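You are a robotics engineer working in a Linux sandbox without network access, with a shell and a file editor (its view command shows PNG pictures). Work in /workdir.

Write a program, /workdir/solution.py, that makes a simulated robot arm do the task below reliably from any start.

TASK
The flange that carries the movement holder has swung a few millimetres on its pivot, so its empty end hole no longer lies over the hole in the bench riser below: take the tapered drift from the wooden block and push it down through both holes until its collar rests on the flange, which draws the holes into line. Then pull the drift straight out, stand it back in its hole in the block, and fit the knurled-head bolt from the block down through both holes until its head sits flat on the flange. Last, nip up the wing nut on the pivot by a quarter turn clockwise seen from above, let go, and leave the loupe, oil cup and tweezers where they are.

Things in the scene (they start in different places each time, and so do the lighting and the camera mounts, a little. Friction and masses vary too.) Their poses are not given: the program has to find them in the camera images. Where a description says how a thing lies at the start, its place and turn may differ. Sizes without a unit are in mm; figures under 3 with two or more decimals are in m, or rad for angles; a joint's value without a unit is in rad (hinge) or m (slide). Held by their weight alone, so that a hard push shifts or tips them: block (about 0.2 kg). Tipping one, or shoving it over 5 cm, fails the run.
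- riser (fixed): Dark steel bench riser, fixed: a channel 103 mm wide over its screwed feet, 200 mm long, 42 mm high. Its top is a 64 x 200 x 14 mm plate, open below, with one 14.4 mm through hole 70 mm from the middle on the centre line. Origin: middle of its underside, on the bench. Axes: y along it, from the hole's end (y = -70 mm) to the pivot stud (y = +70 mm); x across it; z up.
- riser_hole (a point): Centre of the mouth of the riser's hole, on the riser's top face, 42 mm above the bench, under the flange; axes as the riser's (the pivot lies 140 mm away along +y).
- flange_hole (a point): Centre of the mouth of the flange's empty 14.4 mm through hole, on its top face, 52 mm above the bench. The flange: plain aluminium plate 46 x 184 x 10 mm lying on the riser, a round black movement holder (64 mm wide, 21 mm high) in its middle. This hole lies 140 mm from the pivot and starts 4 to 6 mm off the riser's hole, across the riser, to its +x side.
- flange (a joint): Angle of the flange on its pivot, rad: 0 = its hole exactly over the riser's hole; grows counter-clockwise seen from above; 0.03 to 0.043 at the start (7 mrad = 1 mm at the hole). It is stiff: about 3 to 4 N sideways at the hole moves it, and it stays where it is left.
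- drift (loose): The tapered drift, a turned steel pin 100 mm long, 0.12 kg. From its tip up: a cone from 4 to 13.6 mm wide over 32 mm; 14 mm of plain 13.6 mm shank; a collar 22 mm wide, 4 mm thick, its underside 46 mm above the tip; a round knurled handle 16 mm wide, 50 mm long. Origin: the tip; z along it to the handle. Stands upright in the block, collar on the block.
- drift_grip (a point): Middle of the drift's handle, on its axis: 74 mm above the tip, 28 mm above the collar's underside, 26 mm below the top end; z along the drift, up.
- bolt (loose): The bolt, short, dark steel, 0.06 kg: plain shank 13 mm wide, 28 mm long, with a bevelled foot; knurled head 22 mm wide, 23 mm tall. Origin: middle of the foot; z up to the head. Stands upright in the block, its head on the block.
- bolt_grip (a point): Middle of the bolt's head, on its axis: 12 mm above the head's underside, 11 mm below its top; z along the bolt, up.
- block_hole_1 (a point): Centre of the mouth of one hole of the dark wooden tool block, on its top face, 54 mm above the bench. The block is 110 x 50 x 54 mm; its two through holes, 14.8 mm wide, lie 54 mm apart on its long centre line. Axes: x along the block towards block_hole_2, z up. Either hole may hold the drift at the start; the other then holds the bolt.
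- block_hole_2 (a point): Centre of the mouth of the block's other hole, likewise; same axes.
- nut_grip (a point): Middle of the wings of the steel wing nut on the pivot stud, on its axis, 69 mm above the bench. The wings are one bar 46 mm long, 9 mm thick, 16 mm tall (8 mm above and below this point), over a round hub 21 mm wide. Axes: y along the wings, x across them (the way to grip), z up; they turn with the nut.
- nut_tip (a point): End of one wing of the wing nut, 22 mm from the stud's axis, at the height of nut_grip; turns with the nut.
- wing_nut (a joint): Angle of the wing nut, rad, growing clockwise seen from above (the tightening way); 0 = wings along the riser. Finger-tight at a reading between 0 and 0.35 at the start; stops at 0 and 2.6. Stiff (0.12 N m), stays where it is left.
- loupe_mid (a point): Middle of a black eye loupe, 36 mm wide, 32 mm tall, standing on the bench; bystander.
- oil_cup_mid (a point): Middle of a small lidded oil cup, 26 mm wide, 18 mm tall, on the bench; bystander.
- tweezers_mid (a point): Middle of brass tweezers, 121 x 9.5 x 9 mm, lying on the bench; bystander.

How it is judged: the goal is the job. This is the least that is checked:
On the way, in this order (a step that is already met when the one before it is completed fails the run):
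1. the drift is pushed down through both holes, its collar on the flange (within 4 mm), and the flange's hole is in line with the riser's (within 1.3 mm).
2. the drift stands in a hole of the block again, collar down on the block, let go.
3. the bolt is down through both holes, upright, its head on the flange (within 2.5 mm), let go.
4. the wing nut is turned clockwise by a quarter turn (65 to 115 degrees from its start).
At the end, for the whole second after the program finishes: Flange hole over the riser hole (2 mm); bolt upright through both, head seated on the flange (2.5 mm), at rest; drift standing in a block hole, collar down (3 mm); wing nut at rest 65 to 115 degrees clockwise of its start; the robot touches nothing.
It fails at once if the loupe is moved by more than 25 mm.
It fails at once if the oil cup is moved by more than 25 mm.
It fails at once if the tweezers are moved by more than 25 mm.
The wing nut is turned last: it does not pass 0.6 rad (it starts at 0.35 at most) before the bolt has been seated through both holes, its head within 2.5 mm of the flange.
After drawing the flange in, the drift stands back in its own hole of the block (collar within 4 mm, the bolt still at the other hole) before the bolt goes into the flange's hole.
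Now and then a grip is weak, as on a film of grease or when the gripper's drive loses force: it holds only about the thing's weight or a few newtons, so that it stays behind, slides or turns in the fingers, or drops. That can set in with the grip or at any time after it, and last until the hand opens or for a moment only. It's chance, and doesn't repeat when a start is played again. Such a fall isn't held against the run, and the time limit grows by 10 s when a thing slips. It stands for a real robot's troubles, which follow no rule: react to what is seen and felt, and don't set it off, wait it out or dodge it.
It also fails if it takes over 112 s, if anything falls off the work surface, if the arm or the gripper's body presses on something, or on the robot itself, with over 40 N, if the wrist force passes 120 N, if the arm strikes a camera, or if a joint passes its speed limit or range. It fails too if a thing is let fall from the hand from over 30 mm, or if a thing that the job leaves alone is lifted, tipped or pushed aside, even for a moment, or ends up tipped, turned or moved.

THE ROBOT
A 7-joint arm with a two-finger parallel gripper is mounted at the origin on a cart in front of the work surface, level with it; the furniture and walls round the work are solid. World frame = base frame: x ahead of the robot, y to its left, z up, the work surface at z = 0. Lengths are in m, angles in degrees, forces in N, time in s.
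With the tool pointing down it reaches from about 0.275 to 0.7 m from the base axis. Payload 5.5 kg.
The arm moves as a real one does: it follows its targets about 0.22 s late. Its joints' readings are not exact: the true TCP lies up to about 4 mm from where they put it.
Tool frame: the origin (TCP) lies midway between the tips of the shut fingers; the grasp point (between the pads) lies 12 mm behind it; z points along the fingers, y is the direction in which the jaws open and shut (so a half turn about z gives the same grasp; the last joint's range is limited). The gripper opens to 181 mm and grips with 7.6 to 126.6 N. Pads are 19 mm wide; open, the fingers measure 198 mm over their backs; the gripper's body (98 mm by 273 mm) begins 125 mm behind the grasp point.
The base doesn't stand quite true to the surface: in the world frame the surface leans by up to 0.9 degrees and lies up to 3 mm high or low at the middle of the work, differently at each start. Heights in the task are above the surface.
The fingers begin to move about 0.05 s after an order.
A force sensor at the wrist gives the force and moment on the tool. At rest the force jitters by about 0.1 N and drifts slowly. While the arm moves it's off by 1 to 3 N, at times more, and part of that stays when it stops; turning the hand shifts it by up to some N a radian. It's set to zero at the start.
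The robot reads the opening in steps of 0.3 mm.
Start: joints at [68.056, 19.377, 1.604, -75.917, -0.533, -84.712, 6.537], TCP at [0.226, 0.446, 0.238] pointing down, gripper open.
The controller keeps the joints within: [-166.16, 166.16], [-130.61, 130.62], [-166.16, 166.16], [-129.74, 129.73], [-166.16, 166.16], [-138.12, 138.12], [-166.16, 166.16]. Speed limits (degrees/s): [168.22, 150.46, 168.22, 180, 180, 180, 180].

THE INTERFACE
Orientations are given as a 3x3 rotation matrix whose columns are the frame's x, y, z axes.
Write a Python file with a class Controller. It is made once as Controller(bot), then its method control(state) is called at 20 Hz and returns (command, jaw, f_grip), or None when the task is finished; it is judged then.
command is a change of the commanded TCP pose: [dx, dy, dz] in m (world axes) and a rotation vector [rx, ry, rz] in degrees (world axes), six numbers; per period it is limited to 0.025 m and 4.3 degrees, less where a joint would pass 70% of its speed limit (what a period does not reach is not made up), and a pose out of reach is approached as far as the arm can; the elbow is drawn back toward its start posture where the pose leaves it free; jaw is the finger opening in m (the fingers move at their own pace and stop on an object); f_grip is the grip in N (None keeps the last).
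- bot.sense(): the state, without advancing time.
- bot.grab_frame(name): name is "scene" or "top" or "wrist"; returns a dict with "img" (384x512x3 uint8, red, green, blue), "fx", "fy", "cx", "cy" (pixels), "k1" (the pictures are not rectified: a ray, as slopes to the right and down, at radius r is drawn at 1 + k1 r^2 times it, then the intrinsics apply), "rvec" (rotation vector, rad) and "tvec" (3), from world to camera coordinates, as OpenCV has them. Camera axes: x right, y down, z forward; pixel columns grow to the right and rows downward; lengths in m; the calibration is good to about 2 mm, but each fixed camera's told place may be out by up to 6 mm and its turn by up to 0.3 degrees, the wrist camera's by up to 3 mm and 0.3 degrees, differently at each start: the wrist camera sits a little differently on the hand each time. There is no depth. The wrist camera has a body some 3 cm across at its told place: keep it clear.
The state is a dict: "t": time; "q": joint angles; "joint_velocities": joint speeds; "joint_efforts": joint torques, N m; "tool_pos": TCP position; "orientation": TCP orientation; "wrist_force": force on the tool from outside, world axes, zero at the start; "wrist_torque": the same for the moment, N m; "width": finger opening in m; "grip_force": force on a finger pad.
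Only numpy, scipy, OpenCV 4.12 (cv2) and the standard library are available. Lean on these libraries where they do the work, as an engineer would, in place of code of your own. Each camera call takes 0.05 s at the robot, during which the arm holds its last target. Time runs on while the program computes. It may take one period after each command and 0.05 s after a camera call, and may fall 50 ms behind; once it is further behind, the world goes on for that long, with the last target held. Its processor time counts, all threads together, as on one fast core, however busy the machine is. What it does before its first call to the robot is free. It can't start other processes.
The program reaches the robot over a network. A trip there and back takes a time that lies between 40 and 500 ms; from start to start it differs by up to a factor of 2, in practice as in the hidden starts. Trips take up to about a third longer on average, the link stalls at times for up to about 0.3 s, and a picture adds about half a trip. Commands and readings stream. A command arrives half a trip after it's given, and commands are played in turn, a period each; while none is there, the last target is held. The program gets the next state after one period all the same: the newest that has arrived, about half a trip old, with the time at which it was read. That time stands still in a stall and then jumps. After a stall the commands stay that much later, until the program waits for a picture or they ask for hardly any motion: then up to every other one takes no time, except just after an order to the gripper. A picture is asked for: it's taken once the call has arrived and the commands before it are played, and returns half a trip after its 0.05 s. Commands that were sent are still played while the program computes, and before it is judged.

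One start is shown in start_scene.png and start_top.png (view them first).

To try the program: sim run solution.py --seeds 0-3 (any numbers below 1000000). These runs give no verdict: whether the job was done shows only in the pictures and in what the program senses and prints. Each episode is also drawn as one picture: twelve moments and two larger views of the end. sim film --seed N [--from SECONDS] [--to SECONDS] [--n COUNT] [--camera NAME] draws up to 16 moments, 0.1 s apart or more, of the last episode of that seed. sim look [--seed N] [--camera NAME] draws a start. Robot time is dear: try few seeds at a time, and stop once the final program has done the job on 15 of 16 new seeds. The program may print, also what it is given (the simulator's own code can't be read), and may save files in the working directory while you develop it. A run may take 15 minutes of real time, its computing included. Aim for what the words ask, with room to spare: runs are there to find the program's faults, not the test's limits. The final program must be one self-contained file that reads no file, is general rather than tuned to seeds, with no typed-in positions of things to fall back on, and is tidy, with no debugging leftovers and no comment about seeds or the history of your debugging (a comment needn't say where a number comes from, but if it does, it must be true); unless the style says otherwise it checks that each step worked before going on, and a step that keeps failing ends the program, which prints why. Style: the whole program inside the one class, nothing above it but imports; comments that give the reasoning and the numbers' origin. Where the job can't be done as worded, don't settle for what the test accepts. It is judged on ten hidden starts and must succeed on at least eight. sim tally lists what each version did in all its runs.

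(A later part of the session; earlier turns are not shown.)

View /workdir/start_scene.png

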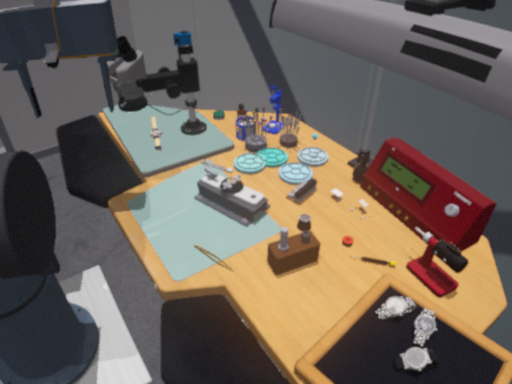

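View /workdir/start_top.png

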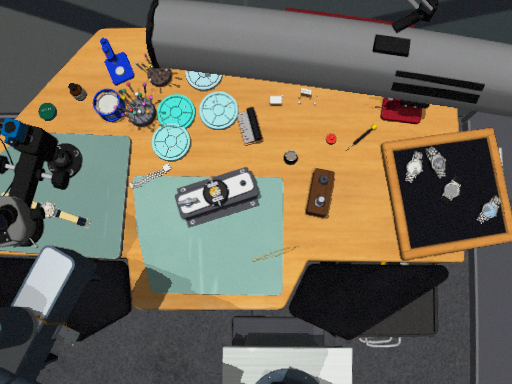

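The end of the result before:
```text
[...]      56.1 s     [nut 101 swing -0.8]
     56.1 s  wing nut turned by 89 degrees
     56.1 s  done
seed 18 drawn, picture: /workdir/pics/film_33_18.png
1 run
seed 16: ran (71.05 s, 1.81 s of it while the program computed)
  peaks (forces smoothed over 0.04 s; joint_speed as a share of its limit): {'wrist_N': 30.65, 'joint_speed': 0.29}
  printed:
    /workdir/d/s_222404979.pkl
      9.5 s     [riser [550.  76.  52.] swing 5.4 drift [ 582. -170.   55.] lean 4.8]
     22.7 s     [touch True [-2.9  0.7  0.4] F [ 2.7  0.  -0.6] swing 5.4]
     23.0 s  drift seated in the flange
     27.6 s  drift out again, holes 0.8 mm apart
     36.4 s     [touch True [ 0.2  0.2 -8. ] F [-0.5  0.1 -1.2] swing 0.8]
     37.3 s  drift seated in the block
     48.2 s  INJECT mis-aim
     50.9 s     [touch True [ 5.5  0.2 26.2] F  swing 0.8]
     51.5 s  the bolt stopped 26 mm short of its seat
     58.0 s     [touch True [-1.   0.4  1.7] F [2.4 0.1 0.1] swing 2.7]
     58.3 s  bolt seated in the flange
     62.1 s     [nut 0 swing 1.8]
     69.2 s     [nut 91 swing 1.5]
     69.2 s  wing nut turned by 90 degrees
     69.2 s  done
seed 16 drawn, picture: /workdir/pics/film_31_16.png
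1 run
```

```bash
cd /workdir && cat -n solution.py | sed -n 1,400p
```

```bash
cd /workdir && cat -n solution.py | sed -n 400,800p; cat devtail.py
```

```text
     1	from collections import deque
     2	
     3	import cv2
     4	import numpy as np
     5	from scipy.optimize import least_squares
     6	from scipy.spatial.transform import Rotation
     7	
     8	
     9	class Controller:
    10	    """Draws the flange into line with the drift, bolts it and nips up the wing nut.
    11	
    12	    The top camera finds the riser and the block roughly; outlines fitted in wrist
    13	    pictures place them to a fraction of a millimetre.  The hand keeps one heading for
    14	    all work with the drift and the bolt, so what error is left in the camera's place is
    15	    the same at the grasp and at the hole, and cancels.  The job is a generator that
    16	    yields one target pose per period.  Lengths are in m, angles in rad, forces in N.
    17	
    18	    A pose of the riser or the block is a vector of
    19	      0-2  the origin: the riser hole's axis at the flange's top; the middle of the block's top
    20	      3-5  yaw and two tilts (the block's x axis points at the drift's hole)
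    21	      6-8  the error of the hand's attitude as the joints report it
    22	      9..  riser: the flange's swing; block: play (x, y) of the drift and the bolt in their holes
    23	    """
    24	
    25	    DT = 0.05
    26	    UP = np.array([0.0, 0.0, 1.0])
    27	    ARM = 0.14      # pivot to hole, from the task
    28	    HOVER = 0.074   # empty fingertips above the flange: 18 mm over the standing drift
    29	    CARRY = 0.088   # loaded: the drift's tip is 30 mm up, and the camera is still below the lamp
    30	    GRIP = 30.0     # stands the flange's side load, yet slides well below the wrist's limit
    31	    TOUCH = 6.0     # above the sensor's error and the 2 to 3 N that the cone takes going in
    32	
    33	    # length: below the collar or head; height: above its underside; width: where gripped
    34	    # (all from the task).  tip: height of the fingertips above that underside; stop: how
    35	    # low they can slide.  home: how near its seat it may be let go (a bolt that has wedged
    36	    # inside the lower hole rights itself and drops the rest).  rims: (radius, height, side)
    37	    # of the edges that show between the fingers, measured in wrist pictures; side +1 faces
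    38	    # the camera, 0 is a whole ring.
    39	    PIECE = {
    40	        "drift": dict(length=0.046, height=0.054, width=0.016, tip=0.012, stop=0.005, home=0.0045,
    41	                      rims=((0.0069, 0.054, -1), (0.011, 0.0016, 1), (0.0064, 0.054, 1))),
    42	        "bolt": dict(length=0.028, height=0.023, width=0.022, tip=0.009, stop=0.003, home=0.015,
    43	                     rims=((0.0102, 0.0203, -1), (0.0107, 0.001, 1), (0.00417, 0.0233, 0))),
    44	    }
    45	
    46	    class Failure(Exception):
    47	        """A step that keeps failing; ends the program."""
    48	
    49	    def __init__(self, bot):
    50	        self.bot = bot
    51	        self.state = None
    52	        self.pos = self.rot = None          # the commanded pose
    53	        self.jaw = 0.181
    54	        self.pushes = deque(maxlen=3)       # the latest vertical forces
    55	        self.told = None                    # the camera's place and axes on the hand, as told
    56	        self.mount = np.zeros(6)            # and the correction to them
    57	        self.lean = 0.0                     # of the hand, away from the lamp
    58	        self.riser = self.block = None
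    59	        self.where = dict(drift="block", bolt="block")
    60	        self.last = dict(self.where)        # the hole that each piece was last over
    61	        self.beside = None                  # the piece that the open jaws are known to be at
    62	        self.held, self.tilt = np.zeros(3), 0.0  # TCP from the piece's seat; its tilt about y
    63	        self.overdraw = 0.0
    64	        self.steps = self.job()
    65	
    66	    def control(self, state):
    67	        if self.state is None:
    68	            self.pos, self.rot = np.array(state["tool_pos"]), np.array(state["orientation"])
    69	        if self.state is None or state["t"] > self.state["t"]:
    70	            self.pushes.append(state["wrist_force"][2])
    71	        self.state = state
    72	        try:
    73	            pos, rot = next(self.steps)
    74	        except StopIteration:
    75	            return None
    76	        except self.Failure as why:
    77	            self.say(f"stopped: {why}")
    78	            return None
    79	        command = np.r_[pos - self.pos, Rotation.from_matrix(rot @ self.rot.T).as_rotvec(degrees=True)]
    80	        self.pos, self.rot = pos, rot
    81	        return command, self.jaw, self.GRIP
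    82	
    83	    def say(self, text):
    84	        print(f"{self.state['t']:5.1f} s  {text}")
    85	
    86	    # ------------------------------------------------------------------ the job
    87	
    88	    def job(self):
    89	        yield from self.survey()
    90	        # The drift has play in both holes, so it is aimed past the centre to bring the
    91	        # flange all the way, and further if the flange is still seen to be short.
    92	        for overdraw in (0.0007, 0.0013, 0.0019):
    93	            self.overdraw = overdraw
    94	            yield from self.deliver("drift", "flange")
    95	            yield from self.pick_up("drift")
    96	            offset = abs(self.ARM * self.riser[9])
    97	            self.say(f"drift out again, holes {1000 * offset:.1f} mm apart")
    98	            if offset < 0.001:
    99	                break
   100	        else:
   101	            raise self.Failure("the drift does not draw the holes into line")
   102	        for name, site in (("drift", "block"), ("bolt", "flange")):
   103	            for _ in range(3):
   104	                yield from self.deliver(name, site)
   105	                yield from self.rise()
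   106	                if (yield from self.seated(name, site)):
   107	                    break
   108	            else:
   109	                raise self.Failure(f"the {name} does not stay seated in the {site}")
   110	        yield from self.turn_nut()
   111	        self.say("done")
   112	
   113	    def survey(self):
   114	        """Finds the riser and the block, each from two wrist views 80 mm apart."""
   115	        self.read_mount()
   116	        top, in_reach = self.snap("top"), np.array([0.48, 0.03])
   117	        middle, yaw = self.find_riser(top, in_reach, 0.345, 0.003, np.radians(np.arange(0, 360, 6)))
   118	        centre, angle = self.find_block(top, in_reach, 0.345, 0.003, np.radians(np.arange(-90, 90, 6)))
   119	        hole = middle + self.yawed(yaw)[:2, :2] @ [0, -self.ARM / 2]
   120	
   121	        # The camera sits 80 mm ahead of the TCP.  The different openings show the
   122	        # fingertips against different grounds; they give the camera's true place on the hand.
   123	        views = []
   124	        for xy, jaw in ((hole + [-0.08, 0.02], 0.181), (hole, 0.1), (centre + [-0.08, 0], 0.15)):
   125	            self.jaw = jaw
   126	            yield from self.move(np.r_[xy, 0.128], self.facing(0))
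   127	            views.append((yield from self.look()))
   128	        self.mount, _ = self.fit(self.finger_model, self.mount, [0.002] * 3 + [0.003] * 3, views, (7, 5, 3, 2))
   129	        for view in views:
   130	            self.place_camera(view)
   131	
   132	        # The template follows the flange, which starts about 0.036 off the riser's axis.
   133	        fan = np.radians(np.arange(-8, 9, 2))
   134	        spread = [0.005] * 3 + [0.03, 0.01, 0.01, 0.004, 0.004, 0.012]
   135	        middle, yaw = self.find_riser(views[0], middle, 0.13, 0.0015, yaw + fan)
   136	        hole = middle + self.yawed(yaw - 0.036)[:2, :2] @ [-0.0025, -self.ARM / 2]
   137	        guess = np.r_[hole, 0.052, yaw - 0.036, np.zeros(5), 0.036]
   138	        self.riser, riser_share = self.fit(self.riser_model, guess, spread + [0.01], views[:2])
   139	
   140	        # Either hole may hold the drift: keep the way round that explains more edges.
   141	        spread += [0.0004] * 4
   142	        centre, angle = self.find_block(views[2], centre, 0.1, 0.0015, angle + fan)
   143	        guesses = [np.r_[centre, self.riser[2] + 0.002, angle + flip, np.zeros(9)] for flip in (0, np.pi)]
   144	        self.block, _ = max((self.fit(self.block_model, guess, spread, views[2:]) for guess in guesses),
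   145	                            key=lambda fit: fit[1])
   146	
   147	        # The bench lamp hangs at the height of the arm's wrist, 0.44 above the TCP.  Its
   148	        # near edge, seen from the fixed cameras, runs along x = 0.66 + 0.12 y.  The hand
   149	        # leans back enough to keep the wrist's axis 95 mm from it; the flat pads hold an
   150	        # upright pin just as well.
   151	        holes = np.array([self.seat("drift", "block"), self.seat("bolt", "block"), self.seat("bolt", "flange")])
   152	        room = np.min(0.66 + 0.12 * holes[:, 1] - holes[:, 0])
   153	        self.lean = max(0.095 - room, 0) / 0.44
   154	
   155	        self.jaw = 0.06
   156	        yield from self.hover(holes[0])
   157	        views.append((yield from self.look()))
   158	        self.block, block_share = self.fit(self.block_model, np.r_[self.block[:4], np.zeros(9)], spread, views[2:])
   159	        if min(riser_share, block_share) < 0.5:
   160	            raise self.Failure("the riser or the block does not match its outline")
   161	        self.beside = "drift"
   162	
   163	    def deliver(self, name, site):
   164	        """Brings a piece from wherever it is to its seat at the site, and lets go of it."""
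   165	        for _ in range(3):
   166	            yield from self.pick_up(name)
   167	            yield from self.insert(name, site)
   168	            if self.beside != name and not self.holding():
   169	                yield from self.find(name)  # it may have dropped straight home
   170	            if self.where[name] == site:
   171	                self.say(f"{name} seated in the {site}")
   172	                return
   173	        raise self.Failure(f"the {name} will not go into the {site}")
   174	
   175	    def pick_up(self, name):
   176	        """Ends with the piece in a sound grip, straight above the hole it came from."""
   177	        for _ in range(5):
   178	            if self.holding():
   179	                return
   180	            if self.beside != name:
   181	                yield from self.find(name)
   182	            site = self.where[name]
   183	            yield from self.grasp(name, self.seat(name, site))
   184	            yield from self.pull_out(name)
   185	            view = yield from self.look(0.015)
   186	            if not self.holding():
   187	                self.say(f"the {name} slid out of the fingers")
   188	                continue
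   189	            self.where[name] = None
   190	            if self.slipped(name, view) or self.state["grip_force"] < 0.75 * self.GRIP:
   191	                self.say(f"poor grip: the {name} goes back into the {site} to be gripped afresh")
   192	                yield from self.insert(name, site)
   193	            else:
   194	                self.refit(site, view)
   195	        if not self.holding():
   196	            raise self.Failure(f"the {name} keeps slipping out of the fingers")
   197	
   198	    def find(self, name):
   199	        """Looks for a piece in the hole it was last over, then in its other hole."""
   200	        yield from self.rise()
   201	        for site in sorted(("block", "flange"), key=lambda site: site != self.last[name]):
   202	            yield from self.hover(self.seat(name, site))
   203	            if (yield from self.seated(name, site)):
   204	                return
   205	            if site == "flange" == self.last[name]:
   206	                yield from self.tamp(name)
   207	                if (yield from self.seated(name, site)):
   208	                    return
   209	        raise self.Failure(f"the {name} has fallen and stands in neither of its holes")
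   210	
   211	    def tamp(self, name):
   212	        """A piece that fell into the flange may stick half way: shut fingertips push it home."""
   213	        top = self.seat(name, "flange") + self.PIECE[name]["height"] * self.UP
   214	        self.jaw = 0.0
   215	        yield from self.move(top + 0.034 * self.UP, speed=0.1)
   216	        yield from self.wait(0.5)
   217	        yield from self.descend(top, 0.012, beyond=0.002)
   218	        yield from self.rise()
   219	
   220	    def grasp(self, name, seat):
   221	        """Grips a seated piece while the hand is already creeping upwards.
   222	
   223	        The joints have much friction and break loose one after another when the arm
   224	        reverses, which swerves the TCP by up to 5 mm: enough to drag the flange out of
   225	        line again.  So the arm reverses with the jaws open: a 5 mm step frees the joints
   226	        within about a second, and the lift that follows is straight.
   227	        """
   228	        piece = self.PIECE[name]
   229	        self.jaw = piece["width"] + 0.016
   230	        self.beside, self.last[name] = None, self.where[name]
   231	        yield from self.move(np.r_[seat[:2], self.pos[2]])
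   232	        yield from self.descend(seat + (piece["tip"] - 0.0073) * self.UP, 0.09)
   233	        yield self.pos + 0.005 * self.UP, self.rot
   234	        for period in range(45):
   235	            if period == 19:
   236	                self.jaw = 0.0
   237	            if self.state["width"] < piece["width"] + 0.001:
   238	                break
   239	            yield self.pos + 0.002 * self.DT * self.UP, self.rot
   240	        # The jaws centre the piece along y; along x it stays where it stood.
   241	        self.held, self.tilt = (self.state["tool_pos"] - seat) * [1, 0, 1], 0.0
   242	
   243	    def pull_out(self, name):
   244	        """Straight up to carrying height, gently while the piece is still in the hole."""
   245	        start, top, speed = self.pos[2], self.riser[2] + self.CARRY, 0.003
   246	        length = self.PIECE[name]["length"]
   247	        while self.pos[2] < top:
   248	            limit = np.interp(self.pos[2] - start, [length - 0.015, length + 0.015], [0.04, 0.08])
   249	            speed = min(1.1 * speed + 0.002, limit, 0.01 + 6 * (top - self.pos[2]))
   250	            yield self.pos + speed * self.DT * self.UP, self.rot
   251	
   252	    def insert(self, name, site):
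   253	        """Carries the held piece to the site and, if it goes down there, opens the jaws."""
   254	        piece = self.PIECE[name]
   255	        self.last[name] = site
   256	        yield from self.move(np.r_[(self.seat(name, site) + self.held)[:2], self.pos[2]])
   257	        # The drift's cone finds a hole 5 mm away, the bolt's bevel about 2 mm: after two
   258	        # misses the bolt tries beside, along x where the grip does not centre it.
   259	        for shift in (0, 0, -0.002, 0.002):
   260	            view = yield from self.look()
   261	            if not self.holding():
   262	                break
   263	            slipped = self.slipped(name, view)
   264	            self.refit(site, view)
   265	            goal = self.seat(name, site) + self.held + [shift * (name == "bolt"), 0, 0]
   266	            heights, asides = self.way_in(name, site)
   267	            yield from self.move(np.r_[(goal + asides[-1])[:2], self.pos[2]])
   268	            # In a weak grip no force comes until the fingers have slid down the piece.
   269	            beyond = max(self.held[2] - piece["stop"], 0.003) + 0.002
   270	            touched = yield from self.descend(goal, 0.06, beyond, (heights, asides))
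   271	            if not self.holding():
   272	                break
   273	            felt = self.state["tool_pos"][2]
   274	            short = felt - goal[2]
   275	            if touched and abs(short) < 0.0025:
   276	                if name == "drift" and not slipped:
   277	                    # The collar's touch tells the height better than the pictures do.
   278	                    (self.riser if site == "flange" else self.block)[2] += np.clip(short, -0.0015, 0.0015)
   279	            elif touched and short > piece["length"] - 0.013:
   280	                # It stands on a rim, and the arm's overrun pushes it up between the fingers.
   281	                yield from self.wait(0.6)
   282	                self.held[2] += self.state["tool_pos"][2] - felt
   283	            elif not touched or name == "drift":
   284	                self.slipped(name, (yield from self.look()))
   285	                short = self.state["tool_pos"][2] - self.held[2] - self.seat(name, site)[2]
   286	            if short < piece["home"]:
   287	                self.where[name], self.beside = site, name
   288	                self.jaw = piece["width"] + 0.016
   289	                if site == "flange":
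   290	                    self.riser[9] = 0.0
   291	                yield from self.wait(0.3)
   292	                return
   293	            self.say(f"the {name} stopped {1000 * short:.0f} mm short of its seat")
   294	            yield from self.pull_out(name)
   295	        if not self.holding():
   296	            self.say(f"the {name} fell from the fingers")
   297	
   298	    def way_in(self, name, site):
   299	        """Heights above the seat, up to the mouth, and how far aside the hand goes at each."""
   300	        length, swing = self.PIECE[name]["length"], self.ARM * self.riser[9]
   301	        heights, across = [0, length], np.zeros(2)
   302	        if site == "flange" and name == "drift":
   303	            # The tip enters between the two holes, where it clears both rims.
   304	            past = -self.overdraw if swing > 0 else 0.0004
   305	            heights, across = [0, 0.022, 0.04, length], np.array([past, past, 0.6 * swing, 0.6 * swing]) - swing / 2
   306	        elif site == "flange" and abs(swing) > 0.0015:
   307	            # A miss has dragged the flange aside: the bolt's foot enters the flange
   308	            # and brings it back before going on into the riser, 10 mm down.
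   309	            past = -0.001 * np.sign(swing)
   310	            heights, across = [0, 0.016, 0.0215, 0.0255, length], np.array([0, past, past, swing, swing]) - swing / 2
   311	        # A piece that has turned in the fingers goes in along its own axis.
   312	        return heights, np.outer(across, self.attitude(self.riser)[:, 0]) + np.outer(heights, [np.sin(self.tilt), 0, 0])
   313	
   314	    def seated(self, name, site):
   315	        """Looks from above whether a piece stands fully down in its hole at the site."""
   316	        self.jaw = 0.06
   317	        view = yield from self.look(0.008)
   318	        self.where[name] = site
   319	        self.refit(site, view)
   320	        play = np.arange(-0.0025, 0.0026, 0.0005)
   321	        seats = self.seat(name, site) + np.array([(x, y, 0) for x in play for y in play])
   322	        # A piece that is there scores 0.5 to 0.7, an empty hole up to about 0.3.
   323	        there = self.match_piece(name, view, seats, np.zeros(len(seats))).max() > 0.36
   324	        self.where[name], self.beside = (site, name) if there else (None, None)
   325	        return there
   326	
   327	    def turn_nut(self):
   328	        """Turns the wing nut about the hand's own axis until it is seen a quarter turn on."""
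   329	        self.jaw = 0.06
   330	        # Heading of wings at a reading of 0, on the side that leaves the last joint room.
   331	        zero = (self.riser[3] + 0.75 * np.pi) % np.pi - 0.25 * np.pi
   332	        yield from self.move(self.pivot() + 0.046 * self.UP, self.facing(zero - 0.175))
   333	        view = yield from self.look()
   334	        self.refit("flange", view)
   335	        start = angle = self.nut_angle(view, -0.1, 0.45)
   336	        for _ in range(4):
   337	            self.jaw = 0.03
   338	            yield from self.move(np.r_[self.pivot()[:2], self.pos[2]], self.facing(zero - angle))
   339	            # The wings stand from 9 to 25 mm above the flange.
   340	            yield from self.descend(self.pivot() + 0.013 * self.UP, 0.06)
   341	            yield from self.wait(0.1)
   342	            self.jaw = 0.0
   343	            yield from self.wait(0.7)
   344	            # Turn where the stud has pulled the hand, and ease off the downward push.
   345	            yield from self.move(self.state["tool_pos"] + 0.0018 * self.UP,
   346	                                 self.facing(zero - start - np.pi / 2), rate=60)
   347	            yield from self.wait(0.35)
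   348	            self.jaw = 0.03
   349	            yield from self.wait(0.35)
   350	            yield from self.move(self.pivot() + 0.046 * self.UP, speed=0.08)
   351	            self.jaw = 0.06
   352	            view = yield from self.look()
   353	            self.refit("flange", view)
   354	            angle = self.nut_angle(view, start - 0.1, start + 2.0)
   355	            self.say(f"wing nut turned by {np.degrees(angle - start):.0f} degrees")
   356	            if abs(angle - start - np.pi / 2) < np.radians(12):
   357	                return
   358	        raise self.Failure("the wing nut does not turn")
   359	
   360	    # ------------------------------------------------------------------ places
   361	
   362	    def seat(self, name, site):
   363	        """Centre of the mouth of the piece's hole at the site."""
   364	        if site == "flange":
   365	            # Midway between the two holes.  The side forces on an inserted pin balance
   366	            # about 0.5 mm nearer the robot than the pictures put the hole.
   367	            return self.riser[:3] + self.attitude(self.riser)[:, 0] * self.ARM * self.riser[9] / 2 - [0.0005, 0, 0]
   368	        return self.block[:3] + self.attitude(self.block) @ self.spot_on_block(name, self.block)
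   369	
   370	    @staticmethod
   371	    def spot_on_block(name, pose):
   372	        return np.r_[pose[9] + 0.027, pose[10], 0] if name == "drift" else np.r_[pose[11] - 0.027, pose[12], 0]
   373	
   374	    def pivot(self):
   375	        return self.riser[:3] + self.attitude(self.riser)[:, 1] * self.ARM
   376	
   377	    def holding(self):
   378	        return self.jaw == 0 and self.state["width"] > 0.012
   379	
   380	    @staticmethod
   381	    def yawed(angle):
   382	        return Rotation.from_euler("z", angle).as_matrix()
   383	
   384	    @staticmethod
   385	    def attitude(pose):
   386	        return Rotation.from_euler("ZXY", pose[3:6]).as_matrix()
   387	
   388	    @staticmethod
   389	    def facing(heading, lean=0.0):
   390	        """The hand pointing down with its camera towards the heading, leaning back."""
   391	        return Rotation.from_euler("ZY", [heading, -lean]).as_matrix() * [1, -1, -1]
   392	
   393	    # ------------------------------------------------------------------ motion
   394	
   395	    def move(self, pos, rot=None, speed=0.3, rate=75):
   396	        """A smooth straight move; peak speed in m/s, peak rate in degrees/s."""
   397	        start, start_rot = self.pos, self.rot
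   398	        turn = Rotation.from_matrix((start_rot if rot is None else rot) @ start_rot.T).as_rotvec()
   399	        way = np.linalg.norm(pos - start)
   400	        # The cubic peaks at 1.5 times its mean speed; its acceleration stays under 1.2 m/s2.
```

```text
   400	        # The cubic peaks at 1.5 times its mean speed; its acceleration stays under 1.2 m/s2.
   401	        time = max(1.5 * way / speed, 1.5 * np.degrees(np.linalg.norm(turn)) / rate, np.sqrt(6 * way / 1.2))
   402	        for u in np.linspace(0, 1, int(time / self.DT) + 2)[1:]:
   403	            u = u * u * (3 - 2 * u)
   404	            yield start + u * (pos - start), Rotation.from_rotvec(u * turn).as_matrix() @ start_rot
   405	
   406	    def hover(self, seat):
   407	        yield from self.move(np.r_[seat[:2], self.riser[2] + self.HOVER], self.facing(0, self.lean))
   408	
   409	    def rise(self):
   410	        yield from self.move(np.r_[self.pos[:2], max(self.pos[2], self.riser[2] + self.HOVER)], speed=0.12)
   411	
   412	    def wait(self, seconds):
   413	        for _ in range(round(seconds / self.DT)):
   414	            yield self.pos, self.rot
   415	
   416	    def descend(self, goal, fast, beyond=0.0, way=None):
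   417	        """Goes down to the goal and up to `beyond` past it; True if it ends on a touch.
   418	
   419	        It never pauses on the way: moving steadily the arm tracks to 0.3 mm, while at
   420	        rest it hunts by a millimetre.  A touch is felt half a second late, so it is slow
   421	        once a piece meets the hole and slowest where it should seat.
   422	        """
   423	        heights, asides = way or ([0.0], np.zeros((1, 3)))
   424	        stages = [-0.007, -0.002, 0, 0.0015, 0.007, heights[-1] + 0.008, heights[-1] + 0.03]
   425	        speeds = [0.009, 0.002, 0.003, 0.006, 0.022, 0.022, fast]
   426	
   427	        def place(left):
   428	            return goal + [np.interp(left, heights, asides[:, 0]), np.interp(left, heights, asides[:, 1]), left]
   429	
   430	        loaded, speed, dwell = self.holding(), 0.0, 1.0 if beyond else 0.0
   431	        left, unloaded = self.pos[2] - goal[2], np.median(self.pushes)
   432	        while left > -beyond or dwell > 0:
   433	            dwell -= self.DT * (left <= -beyond)
   434	            slope = np.linalg.norm((place(left) - place(left - 0.001))[:2]) / 0.001
   435	            speed = min(1.1 * speed + 0.003, fast, np.interp(left, stages, speeds), 0.005 / max(slope, 0.01))
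   436	            left = max(left - speed * self.DT, -beyond)
   437	            yield place(left), self.rot
   438	            if loaded and not self.holding():
   439	                # The jaws have snapped shut above the fallen piece: keep them from ramming it.
   440	                self.jaw = 0.06
   441	                yield from self.back_off(0.015)
   442	                break
   443	            # The median passes over the single-sample ticks of steel sliding on steel.
   444	            if np.median(self.pushes) - unloaded > self.TOUCH:
   445	                yield from self.back_off(0.0004)
   446	                return True
   447	        return False
   448	
   449	    def back_off(self, lift):
   450	        """Takes back the lead that the target has on the arm, as fast as commands allow."""
   451	        height = self.state["tool_pos"][2] + lift
   452	        while self.pos[2] < height:
   453	            yield np.r_[self.pos[:2], min(self.pos[2] + 0.015, height)], self.rot
   454	
   455	    def look(self, tolerance=0.004):
   456	        """Waits until the arm has nearly caught up with its target and takes a wrist picture."""
   457	        yield from self.wait(0.3)
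   458	        for _ in range(30):
   459	            error = np.linalg.norm((self.state["tool_pos"] - self.pos) * [1, 1, 0.5])
   460	            if error < tolerance and np.abs(self.state["joint_velocities"]).max() < 1000 * tolerance:
   461	                break
   462	            yield self.pos, self.rot
   463	        return self.snap()
   464	
   465	    # ------------------------------------------------------------------ cameras
   466	
   467	    def read_mount(self):
   468	        """The told place of the camera on the hand, taken while the arm is still at rest."""
   469	        frame = self.bot.grab_frame("wrist")
   470	        axes = cv2.Rodrigues(np.array(frame["rvec"], float))[0].T
   471	        self.told = (self.rot.T @ (-axes @ frame["tvec"] - self.pos), self.rot.T @ axes)
   472	
   473	    def camera_on_hand(self, mount):
   474	        return self.told[0] + mount[:3], self.told[1] @ cv2.Rodrigues(mount[3:])[0]
   475	
   476	    def snap(self, name="wrist"):
   477	        view = dict(self.bot.grab_frame(name))
   478	        view["rgb"] = rgb = view["img"].astype(np.float32)
   479	        view["axes"] = cv2.Rodrigues(np.array(view["rvec"], float))[0].T
   480	        view["eye"] = -view["axes"] @ view["tvec"]
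   481	        if name == "wrist":
   482	            # The frame's own pose says where the hand was at that instant; the state is older.
   483	            view["rot"] = view["axes"] @ self.told[1].T
   484	            view["pos"] = view["eye"] - view["rot"] @ self.told[0]
   485	            view["width"] = self.bot.sense()["width"]
   486	            # Channels in which an outline is brighter inside than outside.  "steel" tells
   487	            # the flange from the mat seen through its hole, "grey" metal from wood in any light.
   488	            view["light"] = rgb.mean(2)
   489	            view["dark"] = -view["light"]
   490	            view["steel"] = 2 * rgb.min(2) - rgb.max(2)
   491	            view["grey"] = -200 * (rgb[..., 0] - rgb[..., 2]) / (rgb[..., 0] + rgb[..., 2] + 10)
   492	            self.place_camera(view)
   493	        return view
   494	
   495	    def place_camera(self, view):
   496	        """Applies the mount's correction and masks out the hand's body and fingers."""
   497	        eye, axes = self.camera_on_hand(self.mount)
   498	        view["eye"], view["axes"] = view["pos"] + view["rot"] @ eye, view["rot"] @ axes
   499	        view["free"] = np.zeros(view["light"].shape, np.uint8)
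   500	        view["free"][4:260, 4:-4] = 1
   501	        for side in (-1, 1):
   502	            corners = [(x, side * (view["width"] / 2 + y), z) for x in (-0.012, 0.012)
   503	                       for y, z in ((-0.002, 0.002), (0.011, 0.002), (-0.002, -0.1), (0.027, -0.1))]
   504	            outline = self.pixels(view, (np.array(corners) - eye) @ axes)
   505	            cv2.fillConvexPoly(view["free"], cv2.convexHull(outline.round().astype(np.int32)), 0)
   506	
   507	    @staticmethod
   508	    def pixels(view, points):
   509	        """Where points given in camera coordinates are drawn."""
   510	        slope = points[..., :2] / points[..., 2:]
   511	        slope = slope * (1 + view["k1"] * (slope ** 2).sum(-1, keepdims=True))
   512	        return slope * [view["fx"], view["fy"]] + [view["cx"], view["cy"]]
   513	
   514	    def outline_pixels(self, view, eye, axes, points, out):
   515	        """Where outline points are drawn, and their outward unit normals in the picture."""
   516	        at = self.pixels(view, (points - eye) @ axes)
   517	        normal = self.pixels(view, (points + 0.001 * out - eye) @ axes) - at
   518	        return at, normal / np.linalg.norm(normal, axis=-1, keepdims=True)
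   519	
   520	    @staticmethod
   521	    def sample(image, at):
   522	        return cv2.remap(image, at.astype(np.float32), None, cv2.INTER_LINEAR, borderMode=cv2.BORDER_REPLICATE)
   523	
   524	    # ------------------------------------------------------------------ rough search by template
   525	
   526	    @staticmethod
   527	    def grid(half_x, half_y, step):
   528	        nx, ny = round(half_x / step), round(half_y / step)
   529	        return np.meshgrid(np.arange(-nx, nx + 1) * step, np.arange(-ny, ny + 1) * step)
   530	
   531	    def plan(self, view, centre, z, half, step):
   532	        """The picture redrawn as a square map of the level z."""
   533	        x, y = self.grid(half, half, step)
   534	        points = np.dstack([x + centre[0], y + centre[1], np.full_like(x, z)])
   535	        return self.sample(view["rgb"], self.pixels(view, (points - view["eye"]) @ view["axes"]))
   536	
   537	    def sweep(self, what, plans, template, centre, step, angles):
   538	        """Place and yaw at which the template best matches the maps."""
   539	        template = cv2.GaussianBlur(template.astype(np.float32), (0, 0), 0.7)
   540	        n = len(plans[0]) // 2
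   541	        matches = []
   542	        for angle in angles:
   543	            turn = cv2.getRotationMatrix2D((n, n), np.degrees(angle), 1)
   544	            turned = [cv2.warpAffine(plan, turn, plan.shape, borderMode=cv2.BORDER_REPLICATE) for plan in plans]
   545	            score = np.min([cv2.matchTemplate(plan, template, cv2.TM_CCOEFF_NORMED) for plan in turned], 0)
   546	            _, peak, _, corner = cv2.minMaxLoc(score)
   547	            at = cv2.invertAffineTransform(turn) @ np.r_[corner + np.array(template.shape[::-1]) // 2, 1]
   548	            matches.append((peak, centre + (at - n) * step, angle))
   549	        peak, place, angle = max(matches, key=lambda match: match[0])
   550	        if peak < 0.2:
   551	            raise self.Failure(f"the {what} is not to be seen")
   552	        return place, angle
   553	
   554	    def find_riser(self, view, centre, half, step, angles):
   555	        """The bright flange on dark steel, with its holder, hole and wing nut."""
   556	        x, y = self.grid(0.042, 0.096, step)
   557	        shade = np.where((abs(x) < 0.023) & (abs(y) < 0.092), 1.0, 0.3)
   558	        shade[np.hypot(x, y) < 0.032] = 0.1
   559	        shade[np.hypot(x, y) < 0.015] = 0.6
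   560	        shade[np.hypot(x, y + 0.07) < 0.007] = 0.2
   561	        shade[(abs(x) < 0.008) & (abs(y - 0.07) < 0.02)] = 0.6
   562	        return self.sweep("riser", [self.plan(view, centre, 0.052, half, step).min(2)], shade, centre, step, angles)
   563	
   564	    def find_block(self, view, centre, half, step, angles):
   565	        """A rectangle that is darker than its surroundings, and darker than other wood."""
   566	        x, y = self.grid(0.072, 0.042, step)
   567	        red, green, blue = self.plan(view, centre, 0.054, half, step).transpose(2, 0, 1)
   568	        wood = (red > 1.25 * blue) & (green > 1.1 * blue) & (green > 0.3 * red)
   569	        dark = -np.log(green + 20)
   570	        plans = [dark, np.where(wood, dark, np.median(dark[wood]))]
   571	        return self.sweep("block", plans, (abs(x) < 0.055) & (abs(y) < 0.025), centre, step, angles)
   572	
   573	    # ------------------------------------------------------------------ fine fit of outlines
   574	    # A model gives the camera's place and axes in the body's frame, and a list of edges:
   575	    # (points, directions from bright to dark, channel, which points are in sight).
   576	    # Sizes are the task's, less the bevels; the rest was measured in wrist pictures.
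   577	
   578	    @staticmethod
   579	    def ring(centre, radius, count=32):
   580	        angle = np.arange(count) * 2 * np.pi / count
   581	        out = np.c_[np.cos(angle), np.sin(angle), np.zeros(count)]
   582	        return centre + radius * out, out
   583	
   584	    @staticmethod
   585	    def line(start, end, out, count):
   586	        return np.linspace(start, end, count), np.tile(np.array(out, float), (count, 1))
   587	
   588	    def camera_on_body(self, pose, view):
   589	        skew, body = cv2.Rodrigues(pose[6:9])[0], self.attitude(pose)
   590	        eye = view["pos"] + skew @ (view["eye"] - view["pos"])
   591	        return (eye - pose[:3]) @ body, body.T @ skew @ view["axes"]
   592	
   593	    def finger_model(self, mount, view):
   594	        """The front edge of each fingertip and the lower edge of its pad (None: never masked)."""
   595	        edges = []
   596	        for side in (-1, 1):
   597	            y = side * (view["width"] / 2 - 0.00015)
   598	            front = self.line([0.0094, y + side * 0.003, 0], [0.0094, y + side * 0.0068, 0], [1, 0, 0], 6)
   599	            pad = self.line([0.0075, y, -0.0008], [-0.0075, y, -0.0008], [0, -side, 0], 12)
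   600	            edges += [(*front, "dark", None), (*pad, "dark", None)]
   601	        return (*self.camera_on_hand(mount), edges)
   602	
   603	    def riser_model(self, pose, view):
   604	        """The flange's hole and edges, and the sockets of the four screws that fix the riser.
   605	
   606	        Edges whose wall faces the camera are left out: the wall may be lit or dark.
   607	        """
   608	        eye, axes = self.camera_on_body(pose, view)
   609	        points, out = self.ring(np.zeros(3), 0.00725)
   610	        flange = [(points, -out, out @ eye > -0.02)]
   611	        for side in (-1, 1):
   612	            for start, end in ((-0.012, 0.035), (0.105, 0.15)):
   613	                edge = self.line([side * 0.0228, start, 0], [side * 0.0228, end, 0], [side, 0, 0], 20)
   614	                flange.append((*edge, side * eye[0] < 0.035))
   615	        flange.append((*self.line([-0.013, -0.0216, 0], [0.013, -0.0216, 0], [0, -1, 0], 14), eye[1] > -0.035))
   616	        points, out = self.line([-0.013, 0.1613, 0], [0.013, 0.1613, 0], [0, 1, 0], 14)
   617	        flange.append((points, out, abs(points[:, 0]) > 0.007))
   618	        swing, pivot = self.yawed(pose[9]).T, np.array([0, self.ARM, 0])
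   619	        edges = [((points - pivot) @ swing + pivot, out @ swing, "steel", seen) for points, out, seen in flange]
   620	        for side in (-1, 1):
   621	            for y in (-0.0077, 0.1477):
   622	                points, out = self.ring(np.array([side * 0.0423, y, -0.04]), 0.0021, 12)
   623	                edges.append((points, -out, "light", side * eye[0] > -0.03))
   624	        return eye, axes, edges
   625	
   626	    def block_model(self, pose, view):
   627	        """The block's bevelled top edges and the outlines of the pieces that stand in it."""
   628	        eye, axes = self.camera_on_body(pose, view)
   629	        edges, x, y, z = [], 0.0548, 0.0248, -0.0018
   630	        for side in (-1, 1):
   631	            edges.append((*self.line([-0.047, side * y, z], [0.047, side * y, z], [0, side, 0], 30),
   632	                          "dark", side * eye[1] < y))
   633	            edges.append((*self.line([side * x, -0.018, z], [side * x, 0.018, z], [side, 0, 0], 16),
   634	                          "dark", side * eye[0] < x))
   635	        for name, face in (("drift", "light"), ("bolt", "dark")):
   636	            if self.where[name] == "block":
   637	                seat = self.spot_on_block(name, pose)
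   638	                *silhouette, (radius, height, _) = self.PIECE[name]["rims"]
   639	                edges.append((*self.ring(seat + height * self.UP, radius), face, True))
   640	                for radius, height, side in silhouette:
   641	                    points, out = self.ring(seat + height * self.UP, radius)
   642	                    edges.append((points, out, "grey", side * (out @ (eye - seat)) > 0.01))
   643	        return eye, axes, edges
   644	
   645	    def find_edges(self, image, at, normal, reach):
   646	        """How far along each normal the channel falls most steeply, and whether it does so clearly."""
   647	        along = np.arange(-reach - 1, reach + 1.01, 0.25)
   648	        profile = self.sample(image, at[:, None] + normal[:, None] * along[:, None])
   649	        fall, along = profile[:, :-6] - profile[:, 6:], along[3:-3]
   650	        best = np.argmax(fall * np.exp(-0.5 * (along / reach) ** 2), 1)
   651	        peak = fall[np.arange(len(at)), best]
   652	        weight = np.clip(fall - 0.5 * peak[:, None], 0, None) * (abs(along - along[best, None]) < 1.3)
   653	        return weight @ along / (weight.sum(1) + 1e-9), peak > 10
   654	
   655	    def fit(self, model, guess, spread, views, reaches=(6, 4, 3, 2)):
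   656	        """Fits a model to the edges within ever fewer pixels of it.
   657	
   658	        spread is how far each parameter may be expected to lie from the guess.  Returns
   659	        the parameters and the share of the points in sight that lie on an edge.
   660	        """
   661	        spread = np.array(spread)
   662	
   663	        def misses(u):
   664	            drawn = []
   665	            for view in views:
   666	                eye, axes, edges = model(guess + u * spread, view)
   667	                drawn.append(self.pixels(view, (np.vstack([edge[0] for edge in edges]) - eye) @ axes))
   668	            return ((np.vstack(drawn) - found) * normals).sum(1)[used]
   669	
   670	        u = np.zeros(len(guess))
   671	        for reach in reaches:
   672	            rows = []
   673	            for view in views:
   674	                eye, axes, edges = model(guess + u * spread, view)
   675	                for points, out, channel, seen in edges:
   676	                    at, normal = self.outline_pixels(view, eye, axes, points, out)
   677	                    shift, clear = self.find_edges(view[channel], at, normal, reach)
   678	                    free = self.sample(view["free"], at[None])[0] > 0
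   679	                    seen = np.ones_like(free) if seen is None else seen & free
   680	                    rows.append((at + normal * shift[:, None], normal, seen & clear, seen))
   681	            found, normals, used, in_sight = (np.concatenate(column) for column in zip(*rows))
   682	            # arcsinh lets points that caught a shadow's edge count for little.
   683	            u = least_squares(lambda u: np.r_[0.5 * np.arcsinh(misses(u) / (0.12 * reach)), u], u, max_nfev=4).x
   684	        return guess + u * spread, (abs(misses(u)) < 0.6).sum() / max(in_sight.sum(), 1)
   685	
   686	    def refit(self, site, view):
   687	        """Updates a site from one picture.  That cannot tell heights, so they are kept."""
   688	        if site == "flange":
   689	            spread = [0.002, 0.002, 0.0001, 0.006] + [0.001] * 5 + [0.02]
   690	            fits = [self.fit(self.riser_model, np.r_[self.riser[:9], swing], spread, [view], (4, 3, 2))
   691	                    for swing in {0.0, self.riser[9]}]
   692	            pose, share = max(fits, key=lambda fit: fit[1])
   693	            if share > 0.4:
   694	                self.riser = pose
   695	        elif not self.holding():  # a held piece hides too much of the block
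   696	            spread = [0.004, 0.004, 0.0001, 0.05] + [0.001] * 5 + [0.0004] * 4
   697	            pose, share = self.fit(self.block_model, np.r_[self.block[:9], np.zeros(4)], spread, [view])
   698	            if share > 0.4:
   699	                self.block = pose
   700	
   701	    # ------------------------------------------------------------------ steel on any ground
   702	
   703	    def contrast(self, view, points, out):
   704	        """For each row of outline points, how well the picture has edges there, of either sign."""
   705	        at, normal = self.outline_pixels(view, view["eye"], view["axes"], points, out)
   706	        across, along = (np.linalg.norm(self.sample(view["rgb"], at + 0.8 * way)
   707	                                        - self.sample(view["rgb"], at - 0.8 * way), axis=-1)
   708	                         for way in (normal, normal[..., ::-1] * [1, -1]))
   709	        return ((across - along) / (across + along + 20)).mean(-1)
   710	
   711	    def match_piece(self, name, view, seats, tilts):
   712	        """Scores a piece at each of the seats, tilted about y."""
   713	        points, outs = [], []
   714	        for radius, height, side in self.PIECE[name]["rims"]:
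   715	            rim, out = self.ring(height * self.UP, radius, 48 if side else 24)
   716	            between_fingers = (side * out[:, 0] > 0.65) | (side == 0)
   717	            points.append(rim[between_fingers])
   718	            outs.append(out[between_fingers])
   719	        turns = Rotation.from_euler("y", tilts).as_matrix().transpose(0, 2, 1)
   720	        return self.contrast(view, seats[:, None] + np.vstack(points) @ turns, np.vstack(outs) @ turns)
   721	
   722	    def slipped(self, name, view):
   723	        """Checks the piece's place between the fingers, and takes note if it has changed.
   724	
   725	        One picture cannot tell a slide from a shift along x.  Weight alone makes a piece
   726	        slide, so that reading is preferred unless a turn in the fingers fits clearly better.
   727	        """
   728	        piece = self.PIECE[name]
   729	        pad = (piece["height"] + self.held[2]) / 2
   730	        lowest = 0.001 if name == "drift" else -piece["length"]  # the collar stops the fingers
   731	        slides = [(self.held[0], z, self.tilt) for z in np.arange(lowest, piece["height"] - 0.001, 0.0007)]
   732	        turns = [(x + pad * np.sin(tilt), self.held[2], tilt)
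   733	                 for tilt in np.radians(np.arange(-25, 26)) for x in np.arange(-0.005, 0.0051, 0.0005)]
   734	        x, z, tilt = np.array(slides + turns).T
   735	        held = np.c_[x, np.zeros_like(x), z]
   736	        score = self.match_piece(name, view, view["pos"] - held, tilt)
   737	        # Changes smaller than these are within the picture's error.
   738	        same = (abs(x - self.held[0]) < 0.0016) & (abs(z - self.held[2]) < 0.004) & (abs(tilt - self.tilt) < 0.06)
   739	        best = np.argmax(score + 0.06 * (np.arange(len(score)) < len(slides)) - 0.4 * abs(tilt - self.tilt))
   740	        if same[best] or score[best] < score[same].max() + 0.06:
   741	            return False
   742	        self.say(f"the {name} has moved in the fingers")
   743	        self.held, self.tilt = held[best], tilt[best]
   744	        return True
   745	
   746	    def nut_angle(self, view, least, most):
   747	        """The wing nut's reading, from the flanks of its wings 20 mm above the flange."""
   748	        flanks = np.array([(side * 0.0045, end * y, 0.02)
   749	                           for side in (-1, 1) for end in (-1, 1) for y in np.linspace(0.009, 0.019, 8)])
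   750	        angles = np.arange(least, most, np.radians(1))
   751	        turns = Rotation.from_euler("z", self.riser[3] - angles).as_matrix().transpose(0, 2, 1)
   752	        score = self.contrast(view, self.pivot() + flanks @ turns, (np.sign(flanks) * [1, 0, 0]) @ turns)
   753	        return angles[np.convolve(score, np.ones(5), "same").argmax()]


import pickle as _pk, time as _tm
_Base = Controller
class Controller(_Base):
    def __init__(self, bot):
        super().__init__(bot); self._log=[]; self._fr=[]; self._name=f'/workdir/d/s_{int(_tm.time()*1000)%10**9}.pkl'; print(self._name); self._h=open(self._name,'wb')
    def snap(self, name="wrist"):
        v=super().snap(name)
        f={k:v[k] for k in ('img','fx','fy','cx','cy','k1','rvec','tvec')}
        f.update(told=self.told,where=dict(self.where),name=name,t=self.state['t'],width=v.get('width'),vars={k:np.copy(x) for k,x in vars(self).items() if isinstance(x,np.ndarray)})
        self._put(('f',f)); return v
    def control(self, st):
        w=self.jaw==0 and 0.011<st['width']<0.0215 and st['grip_force']<0.8*self.GRIP
        self._w=getattr(self,'_w',0)+1 if w else 0
        if self._w==4: print('   [low grip force %.1f at %.1f]'%(st['grip_force'],st['t']))
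        try: r=super().control(st)
        except Exception:
            import traceback; print(traceback.format_exc()); r=None
        self._put(('s',dict(st,cmd=self.pos.copy(),jaw=self.jaw)))
        return r
    def _put(self,x):
        _pk.dump(x,self._h); self._h.flush()
    def refit(self, site, view):
        a=(self.riser if site=='flange' else self.block).copy(); super().refit(site,view); b=self.riser if site=='flange' else self.block
        d=(b-a)[:2]*1e3
        if abs(d).max()>1.8 or (not d.any() and not (site=='block' and self.holding())): self.say(f"   [refit {site} {d.round(1)}]")
        self._sw=self.riser[9]*140
    def survey(self):
        yield from super().survey()
        self.say(f"   [riser {(self.riser[:3]*1e3).round()} swing {self.riser[9]*140:.1f} drift {(self.seat('drift','block')*1e3).round()} lean {np.degrees(self.lean):.1f}]")
    def descend(self, goal, *a, **k):
        h=self.holding(); F=[]
        g=super().descend(goal,*a,**k)
        try:
            while True:
                x=next(g); F.append((self.state['tool_pos'][2]-goal[2],*self.state['wrist_force'])); yield x
        except StopIteration as e: r=e.value
        F=np.array(F).reshape(-1,4); m=F[(F[:,0]<.004)&(F[:,0]>.002)]
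        if h or r: self.say(f"   [touch {r} {((self.state['tool_pos']-goal)*1e3).round(1)} F {m[:,1:].mean(0).round(1) if len(m) else ''} swing {self.riser[9]*140:.1f}]")
        return r
    def nut_angle(self,*a):
        r=super().nut_angle(*a); self.say(f"   [nut {np.degrees(r):.0f} swing {self.riser[9]*140:.1f}]"); return r
    def slipped(self,name,view):
        r=super().slipped(name,view)
        if r: self.say(f"   [held {(self.held*1e3).round(1)} tilt {np.degrees(self.tilt):.0f}]")
        return r
```

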